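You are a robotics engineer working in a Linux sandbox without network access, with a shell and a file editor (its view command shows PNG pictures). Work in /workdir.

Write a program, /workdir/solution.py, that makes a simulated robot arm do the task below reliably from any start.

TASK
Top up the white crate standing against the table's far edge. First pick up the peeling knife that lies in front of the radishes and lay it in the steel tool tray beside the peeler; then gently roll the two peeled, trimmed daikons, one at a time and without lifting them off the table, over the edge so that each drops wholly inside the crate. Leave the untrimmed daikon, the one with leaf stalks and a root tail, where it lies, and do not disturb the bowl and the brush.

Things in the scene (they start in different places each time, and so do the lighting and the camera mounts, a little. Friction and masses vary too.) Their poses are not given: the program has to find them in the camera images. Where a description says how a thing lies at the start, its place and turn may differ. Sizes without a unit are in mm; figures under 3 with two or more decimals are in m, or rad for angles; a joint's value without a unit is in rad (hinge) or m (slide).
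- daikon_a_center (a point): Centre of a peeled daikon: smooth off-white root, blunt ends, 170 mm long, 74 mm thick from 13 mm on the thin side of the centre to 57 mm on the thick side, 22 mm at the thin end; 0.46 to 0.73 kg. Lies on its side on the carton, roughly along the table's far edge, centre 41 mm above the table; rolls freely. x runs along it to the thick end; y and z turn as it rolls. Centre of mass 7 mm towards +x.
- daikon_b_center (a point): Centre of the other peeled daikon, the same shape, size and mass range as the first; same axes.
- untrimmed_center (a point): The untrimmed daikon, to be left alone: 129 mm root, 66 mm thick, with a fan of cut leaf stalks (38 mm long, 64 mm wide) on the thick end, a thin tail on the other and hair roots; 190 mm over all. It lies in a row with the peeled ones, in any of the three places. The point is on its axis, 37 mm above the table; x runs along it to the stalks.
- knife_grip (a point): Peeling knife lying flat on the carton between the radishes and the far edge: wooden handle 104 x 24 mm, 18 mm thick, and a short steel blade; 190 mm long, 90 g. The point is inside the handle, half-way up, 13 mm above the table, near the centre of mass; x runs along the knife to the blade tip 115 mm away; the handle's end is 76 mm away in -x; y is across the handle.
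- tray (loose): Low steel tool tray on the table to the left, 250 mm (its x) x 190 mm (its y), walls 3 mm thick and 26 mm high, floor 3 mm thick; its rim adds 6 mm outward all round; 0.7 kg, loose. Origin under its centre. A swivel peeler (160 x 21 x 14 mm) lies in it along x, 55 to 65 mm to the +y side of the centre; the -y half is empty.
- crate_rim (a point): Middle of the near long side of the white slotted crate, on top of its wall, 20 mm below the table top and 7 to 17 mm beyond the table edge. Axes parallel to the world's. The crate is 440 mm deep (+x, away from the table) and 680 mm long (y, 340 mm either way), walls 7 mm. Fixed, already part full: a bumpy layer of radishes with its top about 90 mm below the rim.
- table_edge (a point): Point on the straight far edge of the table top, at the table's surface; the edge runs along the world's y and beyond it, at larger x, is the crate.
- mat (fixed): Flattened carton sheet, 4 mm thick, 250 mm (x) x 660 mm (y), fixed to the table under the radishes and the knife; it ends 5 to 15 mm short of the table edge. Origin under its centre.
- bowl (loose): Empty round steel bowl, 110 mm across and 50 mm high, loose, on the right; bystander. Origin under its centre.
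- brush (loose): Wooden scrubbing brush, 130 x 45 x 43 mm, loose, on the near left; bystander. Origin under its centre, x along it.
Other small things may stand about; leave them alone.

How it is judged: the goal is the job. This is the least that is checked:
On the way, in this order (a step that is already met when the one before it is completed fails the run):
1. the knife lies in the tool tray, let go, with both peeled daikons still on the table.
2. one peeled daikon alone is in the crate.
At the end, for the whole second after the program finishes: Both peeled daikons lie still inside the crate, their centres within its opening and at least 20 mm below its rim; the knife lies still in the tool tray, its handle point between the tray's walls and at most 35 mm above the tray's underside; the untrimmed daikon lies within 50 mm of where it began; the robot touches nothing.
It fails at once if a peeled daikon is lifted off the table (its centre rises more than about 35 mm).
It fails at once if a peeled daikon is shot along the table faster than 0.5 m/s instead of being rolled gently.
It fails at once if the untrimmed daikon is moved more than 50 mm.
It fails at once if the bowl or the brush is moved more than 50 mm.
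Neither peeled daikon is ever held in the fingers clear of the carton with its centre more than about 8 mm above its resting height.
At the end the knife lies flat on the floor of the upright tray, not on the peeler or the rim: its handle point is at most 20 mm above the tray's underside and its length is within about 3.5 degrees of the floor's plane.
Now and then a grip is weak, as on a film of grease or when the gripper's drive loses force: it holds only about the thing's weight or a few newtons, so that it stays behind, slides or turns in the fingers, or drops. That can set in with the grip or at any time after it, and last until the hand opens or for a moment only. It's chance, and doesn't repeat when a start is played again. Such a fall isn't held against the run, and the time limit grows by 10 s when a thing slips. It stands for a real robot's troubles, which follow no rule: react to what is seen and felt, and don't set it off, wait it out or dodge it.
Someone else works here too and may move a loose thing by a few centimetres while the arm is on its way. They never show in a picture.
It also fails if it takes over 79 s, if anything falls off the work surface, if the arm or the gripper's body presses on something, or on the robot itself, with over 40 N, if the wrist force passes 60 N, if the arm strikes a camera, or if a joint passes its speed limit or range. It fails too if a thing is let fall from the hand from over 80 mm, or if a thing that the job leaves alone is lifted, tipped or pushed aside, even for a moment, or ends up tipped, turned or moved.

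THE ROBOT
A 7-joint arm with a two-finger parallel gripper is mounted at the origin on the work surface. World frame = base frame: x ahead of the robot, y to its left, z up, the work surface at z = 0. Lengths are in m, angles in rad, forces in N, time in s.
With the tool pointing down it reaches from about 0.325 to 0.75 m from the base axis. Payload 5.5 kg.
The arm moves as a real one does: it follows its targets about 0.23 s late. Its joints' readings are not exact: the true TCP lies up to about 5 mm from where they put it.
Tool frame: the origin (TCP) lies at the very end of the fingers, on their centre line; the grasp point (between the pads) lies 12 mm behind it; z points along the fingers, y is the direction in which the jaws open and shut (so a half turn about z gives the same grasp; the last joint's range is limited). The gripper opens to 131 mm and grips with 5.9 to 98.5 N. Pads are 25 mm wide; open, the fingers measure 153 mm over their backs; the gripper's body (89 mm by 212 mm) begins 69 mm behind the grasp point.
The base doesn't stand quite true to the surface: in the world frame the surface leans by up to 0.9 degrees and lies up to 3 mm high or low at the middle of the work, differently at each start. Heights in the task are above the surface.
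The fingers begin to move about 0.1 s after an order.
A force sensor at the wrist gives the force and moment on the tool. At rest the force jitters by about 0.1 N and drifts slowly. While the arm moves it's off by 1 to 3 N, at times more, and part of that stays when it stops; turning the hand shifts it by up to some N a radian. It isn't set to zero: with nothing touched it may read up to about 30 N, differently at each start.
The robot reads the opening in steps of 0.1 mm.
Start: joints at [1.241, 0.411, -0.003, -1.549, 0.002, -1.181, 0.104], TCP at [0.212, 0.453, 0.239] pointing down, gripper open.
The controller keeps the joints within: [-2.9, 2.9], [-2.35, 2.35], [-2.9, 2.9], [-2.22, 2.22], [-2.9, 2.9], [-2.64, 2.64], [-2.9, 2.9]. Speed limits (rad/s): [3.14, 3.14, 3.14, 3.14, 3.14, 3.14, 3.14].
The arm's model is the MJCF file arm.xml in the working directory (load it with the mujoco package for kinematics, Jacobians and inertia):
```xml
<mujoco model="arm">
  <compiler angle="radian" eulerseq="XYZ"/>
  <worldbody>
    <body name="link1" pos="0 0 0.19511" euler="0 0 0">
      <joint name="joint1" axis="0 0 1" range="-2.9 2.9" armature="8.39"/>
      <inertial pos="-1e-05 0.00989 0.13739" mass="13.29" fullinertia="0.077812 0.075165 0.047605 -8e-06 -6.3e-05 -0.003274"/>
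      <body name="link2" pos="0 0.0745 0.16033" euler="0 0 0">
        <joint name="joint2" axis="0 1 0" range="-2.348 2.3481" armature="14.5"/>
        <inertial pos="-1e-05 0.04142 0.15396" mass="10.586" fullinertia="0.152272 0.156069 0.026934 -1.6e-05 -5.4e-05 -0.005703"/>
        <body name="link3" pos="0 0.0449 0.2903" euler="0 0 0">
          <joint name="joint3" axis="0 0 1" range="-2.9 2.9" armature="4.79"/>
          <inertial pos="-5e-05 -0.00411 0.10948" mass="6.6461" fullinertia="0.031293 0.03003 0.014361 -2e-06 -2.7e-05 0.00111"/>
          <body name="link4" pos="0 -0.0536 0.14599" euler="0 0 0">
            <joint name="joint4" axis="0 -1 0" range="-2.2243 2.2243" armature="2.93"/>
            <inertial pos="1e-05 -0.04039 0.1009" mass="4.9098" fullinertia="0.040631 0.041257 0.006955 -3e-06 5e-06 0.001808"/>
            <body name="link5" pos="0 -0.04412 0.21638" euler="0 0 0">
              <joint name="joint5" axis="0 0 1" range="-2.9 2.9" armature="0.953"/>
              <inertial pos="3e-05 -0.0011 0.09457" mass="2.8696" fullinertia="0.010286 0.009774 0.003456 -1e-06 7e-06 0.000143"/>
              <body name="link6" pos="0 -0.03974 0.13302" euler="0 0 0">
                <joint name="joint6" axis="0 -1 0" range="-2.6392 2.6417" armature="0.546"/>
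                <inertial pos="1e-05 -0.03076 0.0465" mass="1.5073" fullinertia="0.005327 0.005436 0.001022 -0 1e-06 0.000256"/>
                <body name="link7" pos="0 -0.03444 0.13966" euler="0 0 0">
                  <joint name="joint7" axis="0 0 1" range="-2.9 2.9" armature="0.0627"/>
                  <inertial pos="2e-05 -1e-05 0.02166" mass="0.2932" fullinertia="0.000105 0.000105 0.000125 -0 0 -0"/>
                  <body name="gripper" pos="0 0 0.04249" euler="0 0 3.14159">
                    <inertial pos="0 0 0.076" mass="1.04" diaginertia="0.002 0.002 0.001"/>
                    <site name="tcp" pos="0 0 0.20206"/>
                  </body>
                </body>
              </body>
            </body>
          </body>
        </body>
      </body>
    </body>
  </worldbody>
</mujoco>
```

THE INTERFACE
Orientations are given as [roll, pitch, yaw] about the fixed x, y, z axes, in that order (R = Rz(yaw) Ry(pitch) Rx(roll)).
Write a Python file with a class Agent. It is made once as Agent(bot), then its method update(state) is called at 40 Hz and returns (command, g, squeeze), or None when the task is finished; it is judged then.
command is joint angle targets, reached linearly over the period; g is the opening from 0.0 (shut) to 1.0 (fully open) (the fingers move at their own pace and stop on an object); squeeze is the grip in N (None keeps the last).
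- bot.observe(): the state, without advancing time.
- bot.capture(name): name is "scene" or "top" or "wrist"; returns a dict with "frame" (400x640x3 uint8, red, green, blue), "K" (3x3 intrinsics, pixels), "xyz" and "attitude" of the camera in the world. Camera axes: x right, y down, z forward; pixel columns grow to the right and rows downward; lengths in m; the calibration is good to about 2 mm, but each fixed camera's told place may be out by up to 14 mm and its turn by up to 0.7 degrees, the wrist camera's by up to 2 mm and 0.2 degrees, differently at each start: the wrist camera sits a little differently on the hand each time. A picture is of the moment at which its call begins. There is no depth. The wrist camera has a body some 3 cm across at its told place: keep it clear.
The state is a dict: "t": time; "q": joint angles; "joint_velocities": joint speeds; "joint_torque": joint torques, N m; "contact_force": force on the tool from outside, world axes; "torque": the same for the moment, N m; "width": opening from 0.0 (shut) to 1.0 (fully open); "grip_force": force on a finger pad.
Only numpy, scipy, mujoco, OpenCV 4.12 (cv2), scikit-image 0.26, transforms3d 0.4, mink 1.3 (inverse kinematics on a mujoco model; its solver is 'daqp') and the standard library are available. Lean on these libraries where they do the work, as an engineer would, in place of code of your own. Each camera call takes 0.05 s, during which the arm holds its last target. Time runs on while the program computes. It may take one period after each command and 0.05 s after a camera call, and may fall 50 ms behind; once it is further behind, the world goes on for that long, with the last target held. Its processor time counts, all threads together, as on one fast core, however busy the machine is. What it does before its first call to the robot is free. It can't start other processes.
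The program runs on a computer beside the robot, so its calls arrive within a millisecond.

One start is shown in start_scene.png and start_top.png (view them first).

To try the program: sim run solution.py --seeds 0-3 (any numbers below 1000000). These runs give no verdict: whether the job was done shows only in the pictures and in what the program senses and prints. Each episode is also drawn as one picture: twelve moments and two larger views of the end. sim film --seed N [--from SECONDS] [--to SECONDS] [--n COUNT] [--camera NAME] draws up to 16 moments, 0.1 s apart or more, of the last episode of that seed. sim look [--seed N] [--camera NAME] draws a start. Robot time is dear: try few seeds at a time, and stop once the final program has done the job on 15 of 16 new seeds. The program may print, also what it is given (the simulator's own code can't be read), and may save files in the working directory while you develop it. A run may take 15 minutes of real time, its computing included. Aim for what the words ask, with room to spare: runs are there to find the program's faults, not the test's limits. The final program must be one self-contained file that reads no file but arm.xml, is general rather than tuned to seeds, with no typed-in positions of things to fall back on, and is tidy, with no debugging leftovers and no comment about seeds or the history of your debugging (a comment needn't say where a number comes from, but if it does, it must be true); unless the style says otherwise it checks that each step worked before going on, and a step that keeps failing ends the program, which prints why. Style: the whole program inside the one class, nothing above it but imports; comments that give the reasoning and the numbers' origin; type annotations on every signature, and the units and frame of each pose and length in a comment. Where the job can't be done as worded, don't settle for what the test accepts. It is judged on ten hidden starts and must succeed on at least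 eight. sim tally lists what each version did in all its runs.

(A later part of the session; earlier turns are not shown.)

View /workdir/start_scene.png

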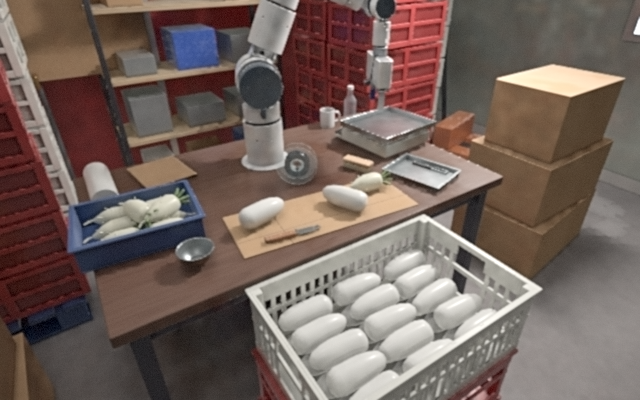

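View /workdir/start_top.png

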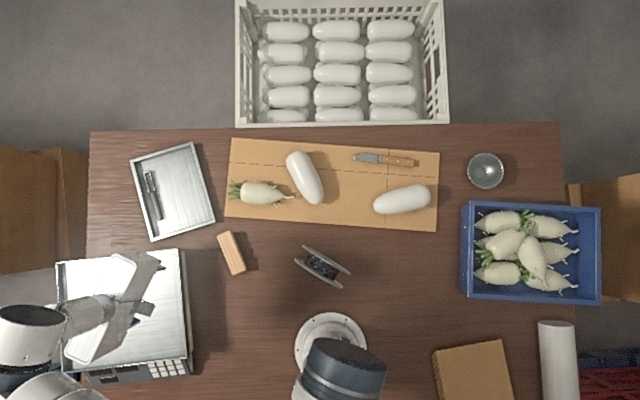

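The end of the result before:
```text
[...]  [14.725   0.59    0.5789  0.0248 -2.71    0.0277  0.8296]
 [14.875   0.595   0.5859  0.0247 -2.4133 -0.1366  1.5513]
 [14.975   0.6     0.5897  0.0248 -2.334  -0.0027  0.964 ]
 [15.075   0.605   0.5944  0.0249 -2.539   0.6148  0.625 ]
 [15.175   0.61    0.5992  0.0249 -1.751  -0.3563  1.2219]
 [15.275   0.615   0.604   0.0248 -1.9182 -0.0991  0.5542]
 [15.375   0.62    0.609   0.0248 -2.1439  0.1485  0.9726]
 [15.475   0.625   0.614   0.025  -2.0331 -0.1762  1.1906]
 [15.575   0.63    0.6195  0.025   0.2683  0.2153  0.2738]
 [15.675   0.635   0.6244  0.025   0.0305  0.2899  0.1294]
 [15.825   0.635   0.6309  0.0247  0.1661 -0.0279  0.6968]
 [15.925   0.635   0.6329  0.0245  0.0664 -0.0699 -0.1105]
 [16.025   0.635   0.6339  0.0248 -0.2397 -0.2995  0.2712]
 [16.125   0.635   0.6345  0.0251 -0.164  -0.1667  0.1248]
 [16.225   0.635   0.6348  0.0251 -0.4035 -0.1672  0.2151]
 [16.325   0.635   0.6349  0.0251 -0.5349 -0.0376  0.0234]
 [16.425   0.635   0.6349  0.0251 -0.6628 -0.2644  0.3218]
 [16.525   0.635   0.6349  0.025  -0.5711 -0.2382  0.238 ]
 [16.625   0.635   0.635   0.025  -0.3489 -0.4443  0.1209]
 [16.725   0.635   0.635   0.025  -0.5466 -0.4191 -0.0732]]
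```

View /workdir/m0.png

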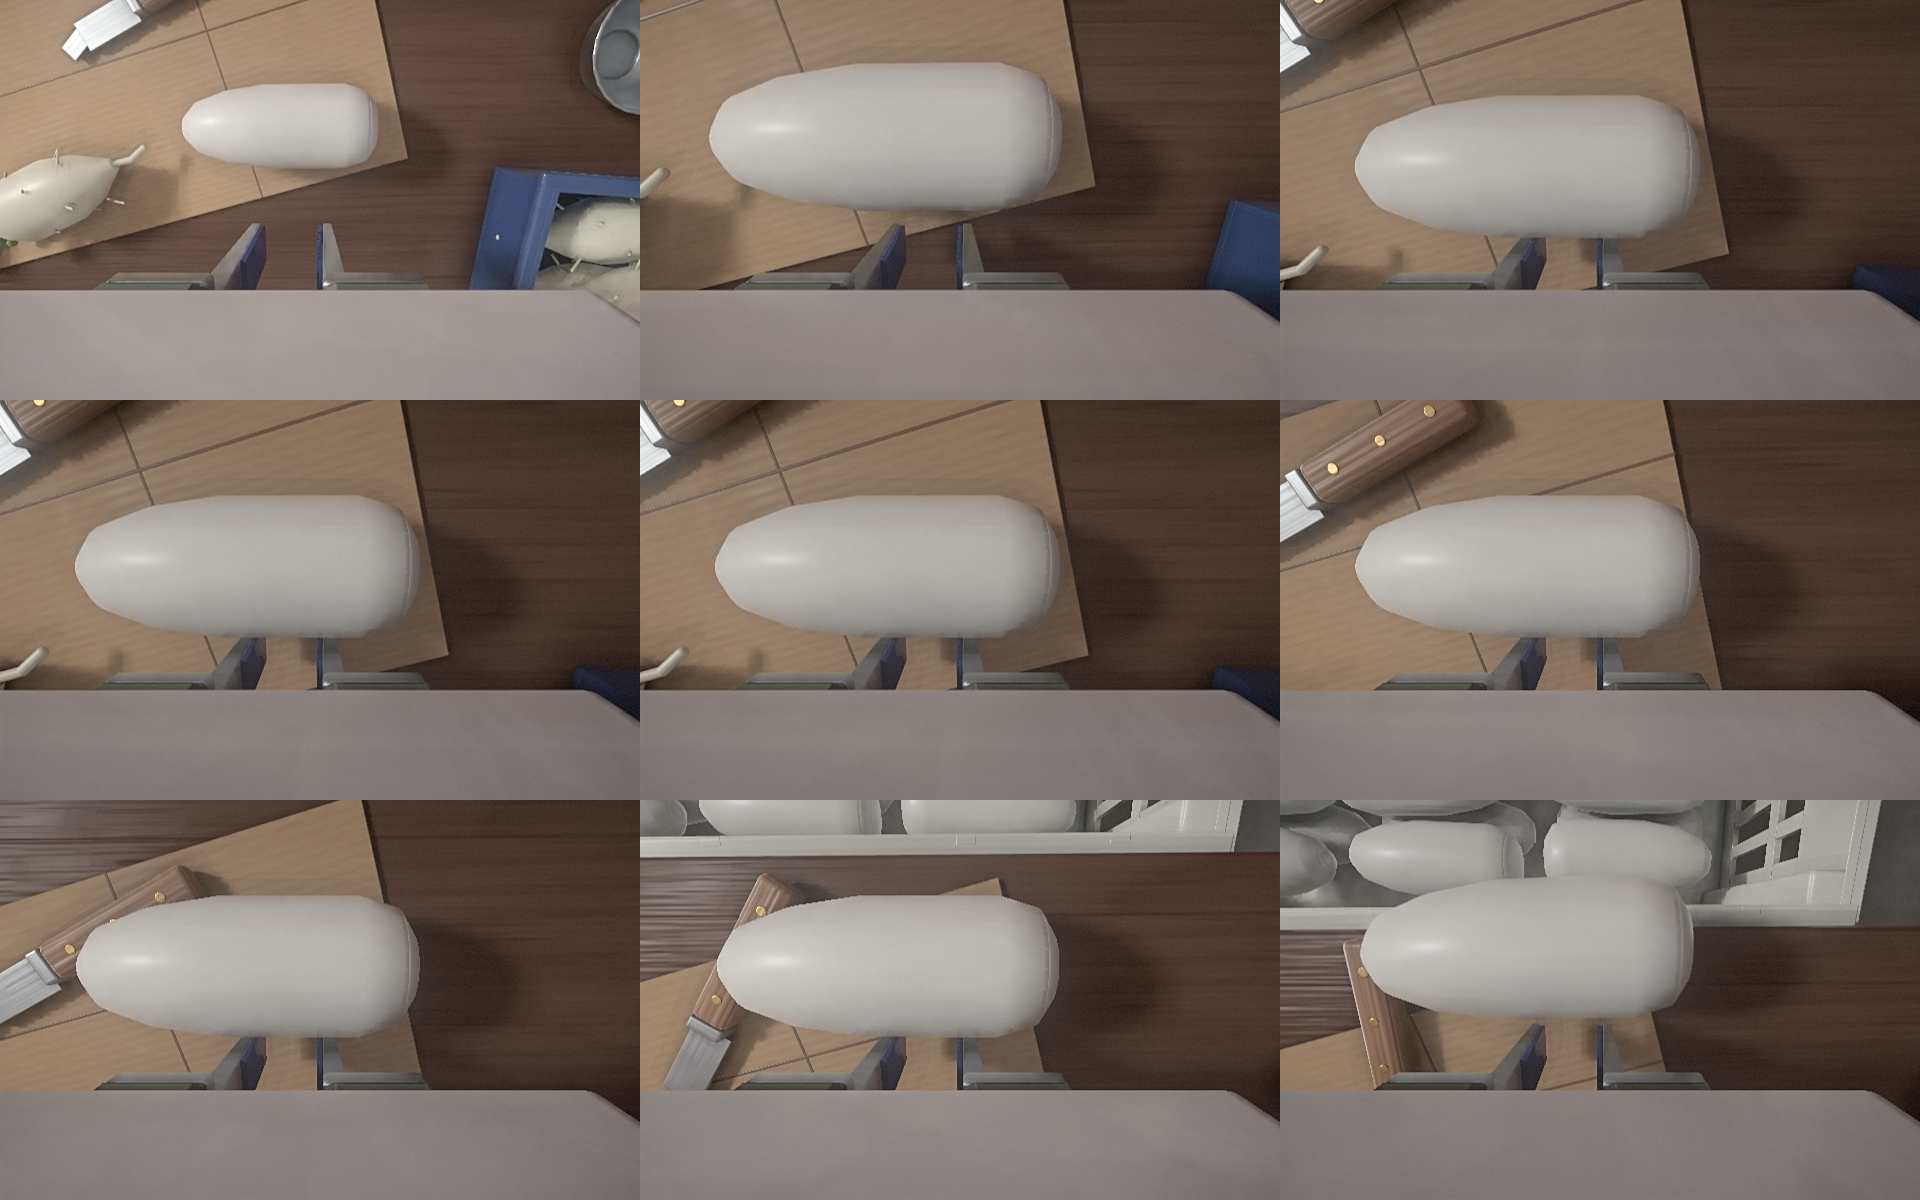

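```bash
cd /workdir; cat > dev/tex.py <<'E'
import cv2,numpy as np,glob,pickle,sys
P,L=pickle.load(open(sorted(glob.glob('dev/d_*.pkl'))[-1],'rb'))
o=[]
for p in P[:12]:
    g=p['frame'].astype(np.float32).mean(2)
    h=cv2.GaussianBlur(g,(0,0),1.2)-cv2.GaussianBlur(g,(0,0),5)
    o.append(cv2.resize(np.uint8(np.clip(128+h*50,0,255))[40:260,50:450],None,fx=1.6,fy=1.6))
while len(o)%3:o.append(o[0]*0)
cv2.imwrite('m0.png',np.vstack([np.hstack(o[i:i+3]) for i in range(0,len(o),3)]))
E
python dev/tex.py; sim film --seed 9 --from 14.5 --to 18 --n 8
```

View /workdir/m0.png

View /workdir/pics/film_5_9.png

```text
picture: /workdir/pics/part_0_9.png
```

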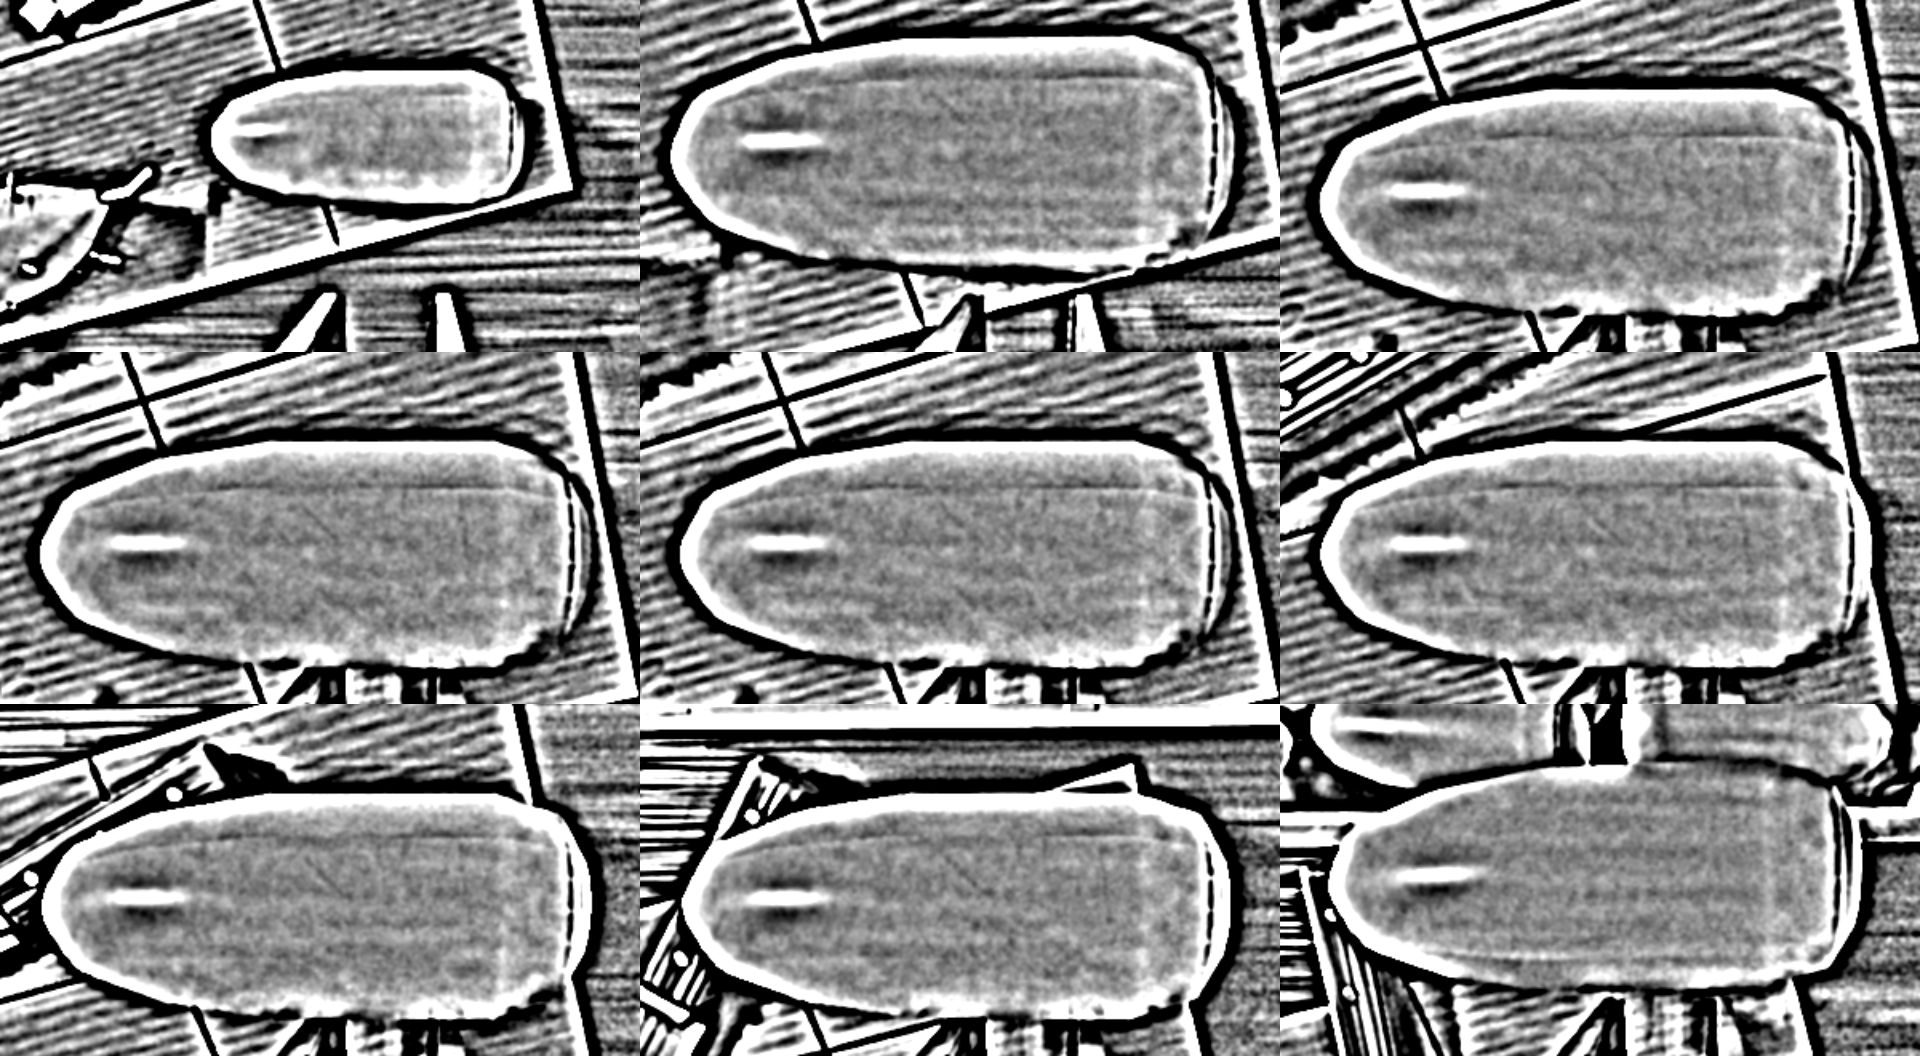

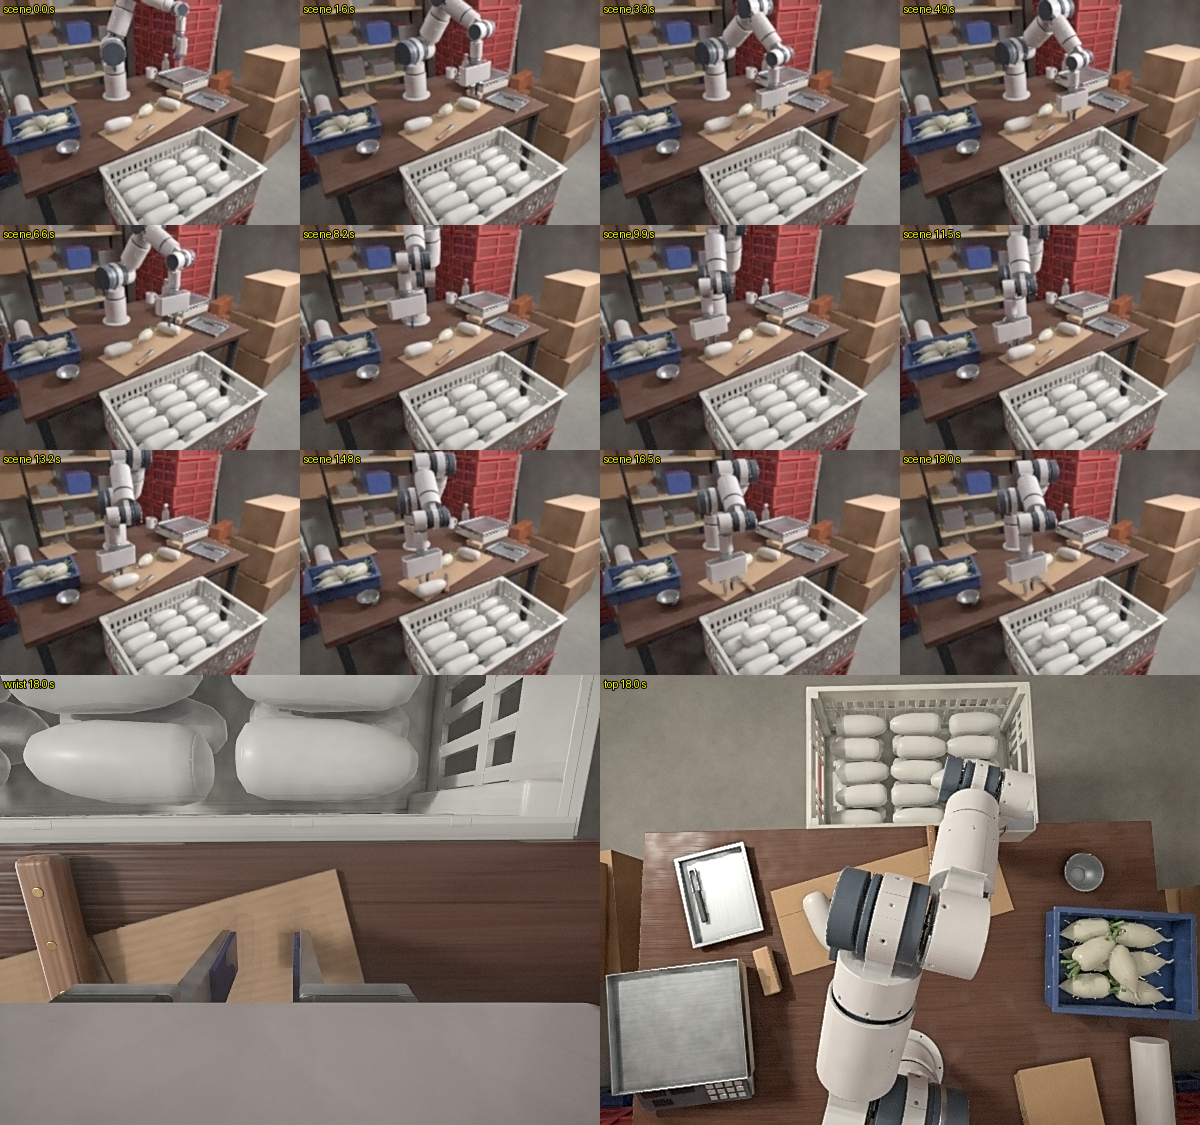

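```bash
cd /workdir; mv dev/d_*.pkl dev/old/; cat dev/base.py > dev/probe3.py; cat >> dev/probe3.py <<'E'
class Agent(Base):
    def run(s):
        s.g=.3
        yield from s.move([.48,.05,.40,0],1.8);yield from s.wait(.4);s.snap('wrist')
        yield from s.move([.405,-.222,.11,0],1.4);yield from s.wait(.4);s.snap('wrist')
        c=.472;r=.037;h=.039
        for k in range(3):
            x0=c-r-.0125-.008
            yield from s.move([x0,-.222,s.pose[2],0],.3)
            yield from s.move([x0,-.222,.009,0],.7);yield from s.wait(.3);s.snap('wrist')
            L=.030+r*.8
            for u in np.linspace(0,1,48):
                d=-.008+(L+.008)*(3*u*u-2*u**3)
                if d<.030: p=(c-r+d,.009+max(d,0))
                else:
                    f=(d-.03)/r;p=(c+d-r*np.cos(f),h+r*np.sin(f))
                s.cmd(np.array([p[0]-.0125,-.222,p[1],0]));yield
            yield from s.wait(.3);s.snap('wrist');yield from s.wait(.3);s.snap('wrist')
            c+=L-.005
E
sim run dev/probe3.py --seeds 9; python dev/tex.py; python -c "
import cv2,numpy as np,glob,pickle
np.set_printoptions(precision=4,suppress=True,linewidth=200)
P,L=pickle.load(open(sorted(glob.glob('dev/d_*.pkl'))[-1],'rb'))
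ims=[p['frame'][...,::-1] for p in P]+[P[0]['frame']*0]
cv2.imwrite('m1.png',np.vstack([np.hstack(ims[i*3:i*3+3]) for i in range(4)]))
L[:,9:12]-=L[205,9:12]
print(L[L[:,0]>5.3][:230:3,[0,1,3,5,7,9,10,11]])
"
```

View /workdir/m0.png

View /workdir/m1.png

```text
seed 9: ran (15.15 s)
  peaks (forces smoothed over 0.04 s; joint_speed as a share of its limit): {'wrist_N': 4.0, 'joint_speed': 0.35}
seed 9 drawn, picture: /workdir/pics/film_6_9.png
1 run
[[ 5.325   0.4145  0.009   0.4156  0.0132 -0.2825 -0.6264  0.5973]
 [ 5.4     0.4145  0.009   0.4159  0.0118  0.0978 -0.2288  0.6301]
 [ 5.525   0.4149  0.009   0.4158  0.0105 -0.4911 -0.4804  0.964 ]
 [ 5.6     0.4166  0.009   0.4156  0.01   -0.5516 -0.0239  1.0477]
 [ 5.675   0.4197  0.009   0.4154  0.0096 -0.2004 -0.3857  1.0006]
 [ 5.75    0.4239  0.0104  0.4151  0.0087 -0.559  -0.2445  1.0621]
 [ 5.825   0.4289  0.0154  0.4168  0.0084 -0.5599 -0.4036  0.2335]
 [ 5.9     0.4346  0.0211  0.4204  0.0098 -0.6219  0.0877  0.1483]
 [ 5.975   0.4408  0.0273  0.4236  0.0124 -3.2557  0.547   1.7195]
 [ 6.05    0.4472  0.0337  0.4286  0.0156 -2.4205  0.2186  2.3459]
 [ 6.125   0.4537  0.0402  0.434   0.0195 -0.8422 -0.4363  0.5389]
 [ 6.2     0.4607  0.0464  0.4408  0.0253 -0.4669  0.4245 -0.1125]
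 [ 6.275   0.4682  0.0521  0.4474  0.0318 -0.7481 -0.3342  0.7244]
 [ 6.35    0.4757  0.0569  0.4543  0.038  -0.7674  0.0127  0.8878]
 [ 6.425   0.4826  0.0606  0.4613  0.0437 -0.519   0.1372  1.0672]
 [ 6.5     0.4882  0.0633  0.4686  0.0492  0.4922  0.8085  1.2022]
 [ 6.575   0.492   0.065   0.4762  0.0549 -0.1558  0.5851  1.0197]
 [ 6.65    0.4933  0.0655  0.483   0.06   -0.3745  0.6946  1.1043]
 [ 6.725   0.4933  0.0655  0.4881  0.0634  0.0374 -0.4984  1.4861]
 [ 6.8     0.4933  0.0655  0.4905  0.0644 -0.2903 -0.073   0.9635]
 [ 6.875   0.4933  0.0655  0.4915  0.0647 -0.4937 -0.1182  0.9582]
 [ 6.95    0.4933  0.0655  0.4921  0.0649 -0.3921 -0.3539  0.8782]
 [ 7.075   0.4933  0.0655  0.4926  0.0653 -0.6857 -0.3447  0.8746]
 [ 7.15    0.4933  0.0655  0.4929  0.0654 -0.5637 -0.4508  0.6312]
 [ 7.225   0.4933  0.0655  0.493   0.0655 -0.3195 -0.3933  0.6595]
 [ 7.3     0.4933  0.0655  0.4931  0.0655 -0.5779 -0.1528  0.8042]
 [ 7.425   0.4908  0.0655  0.4932  0.0655 -0.5512 -0.2241  0.6528]
 [ 7.5     0.4812  0.0655  0.4932  0.0655 -0.5303 -0.3013  0.5561]
 [ 7.575   0.4716  0.0655  0.4921  0.0648  1.0493 -0.9063  1.9841]
 [ 7.65    0.4691  0.0655  0.4852  0.0624 -0.3407  0.4294 -0.1134]
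 [ 7.725   0.4691  0.065   0.4784  0.063  -1.1423 -0.2011  0.9547]
 [ 7.8     0.4691  0.0616  0.4748  0.0644 -1.0155  0.0126  0.6244]
 [ 7.875   0.4691  0.0547  0.4732  0.0647 -0.5867 -0.0818  1.1965]
 [ 7.95    0.4691  0.0447  0.472   0.0629 -0.3267  0.017   0.482 ]
 [ 8.025   0.4691  0.0335  0.4727  0.061  -0.729  -0.4656  2.4531]
 [ 8.1     0.4691  0.0229  0.473   0.054  -0.4206 -0.4374  1.4627]
 [ 8.175   0.4691  0.0149  0.4713  0.0438 -0.619  -0.3449  1.0268]
 [ 8.25    0.4691  0.0103  0.47    0.033   0.2557 -0.4893  1.1977]
 [ 8.325   0.4691  0.009   0.4691  0.0239 -0.8586 -0.3771  0.3269]
 [ 8.4     0.4691  0.009   0.4687  0.0175 -0.4633  0.0659 -0.1676]
 [ 8.475   0.4691  0.009   0.4688  0.0137 -0.6246 -0.1528  0.7831]
 [ 8.55    0.4691  0.009   0.4691  0.0118 -0.6159 -0.4657  0.826 ]
 [ 8.625   0.4691  0.009   0.4694  0.0109 -0.517   0.063   1.1016]
 [ 8.75    0.4692  0.009   0.4695  0.01   -0.5311 -0.0114  1.1293]
 [ 8.825   0.4705  0.009   0.4694  0.0097 -0.388   0.2399  0.9056]
 [ 8.9     0.4732  0.009   0.4693  0.0094 -0.0018  0.0145  1.1576]
 [ 8.975   0.477   0.009   0.4688  0.0087 -0.241  -0.0254  0.7996]
 [ 9.05    0.4818  0.0137  0.4697  0.0081 -0.6786 -0.355  -0.1211]
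 [ 9.125   0.4873  0.0192  0.4726  0.0091 -1.1069 -0.5763  0.6966]
 [ 9.2     0.4933  0.0252  0.4768  0.0117 -0.926  -0.3765  0.6283]
 [ 9.275   0.4997  0.0316  0.4821  0.0155 -0.506  -0.2944  0.775 ]
 [ 9.35    0.5061  0.038   0.4874  0.0197 -0.8347  0.1352  0.3281]
 [ 9.425   0.5129  0.0444  0.4931  0.0245 -0.7986 -0.6347  0.7131]
 [ 9.5     0.5203  0.0503  0.4991  0.0298 -0.9524 -0.5991  0.3883]
 [ 9.575   0.5279  0.0554  0.5055  0.0356 -1.2669 -0.2954  0.4457]
 [ 9.65    0.535   0.0595  0.5127  0.042  -0.8569 -0.0175  0.6823]
 [ 9.725   0.5411  0.0626  0.5207  0.0488 -0.6661  0.0807  0.9651]
 [ 9.8     0.5456  0.0646  0.5287  0.055   0.2015 -0.8173  1.8669]
 [ 9.875   0.5478  0.0655  0.5341  0.0588 -1.8422 -0.7973  2.868 ]
 [ 9.95    0.5479  0.0655  0.5396  0.0617 -1.2904 -0.0245  4.1724]
 [10.025   0.5479  0.0655  0.5432  0.0634 -1.7504 -0.051   3.7485]
 [10.1     0.5479  0.0655  0.5451  0.0642 -1.8346 -0.6069  4.2244]
 [10.175   0.5479  0.0655  0.5462  0.0646 -1.4614 -0.5371  3.5646]
 [10.3     0.5479  0.0655  0.5472  0.0651 -0.8795 -0.7016  2.5572]
 [10.375   0.5479  0.0655  0.5475  0.0652 -0.6943 -0.7263  1.9496]
 [10.45    0.5479  0.0655  0.5476  0.0653 -0.7283 -0.5034  1.6636]
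 [10.525   0.5479  0.0655  0.5477  0.0653 -0.46   -0.1796  0.575 ]
 [10.65    0.5471  0.0655  0.5478  0.0654 -0.4438 -0.2124  0.6694]
 [10.725   0.5395  0.0655  0.5478  0.0654 -0.4671 -0.2648  0.747 ]
 [10.8     0.5288  0.0655  0.5475  0.0651  0.9809 -0.5309  1.6779]
 [10.875   0.5238  0.0655  0.5421  0.0624  0.6548 -0.3901  0.3882]
 [10.95    0.5237  0.0654  0.5349  0.0621 -0.6654  0.182   0.7456]
 [11.025   0.5237  0.0631  0.5305  0.064  -1.0407 -0.271   0.6946]
 [11.1     0.5237  0.0574  0.5285  0.065  -0.6703 -0.0162  1.69  ]
 [11.175   0.5237  0.0483  0.5271  0.0638 -0.5738 -0.2433  1.8526]
 [11.25    0.5237  0.0373  0.5265  0.0615 -0.8907  0.0135  0.8487]
 [11.325   0.5237  0.0263  0.528   0.0575  0.6652 -0.7112  2.5828]]
```

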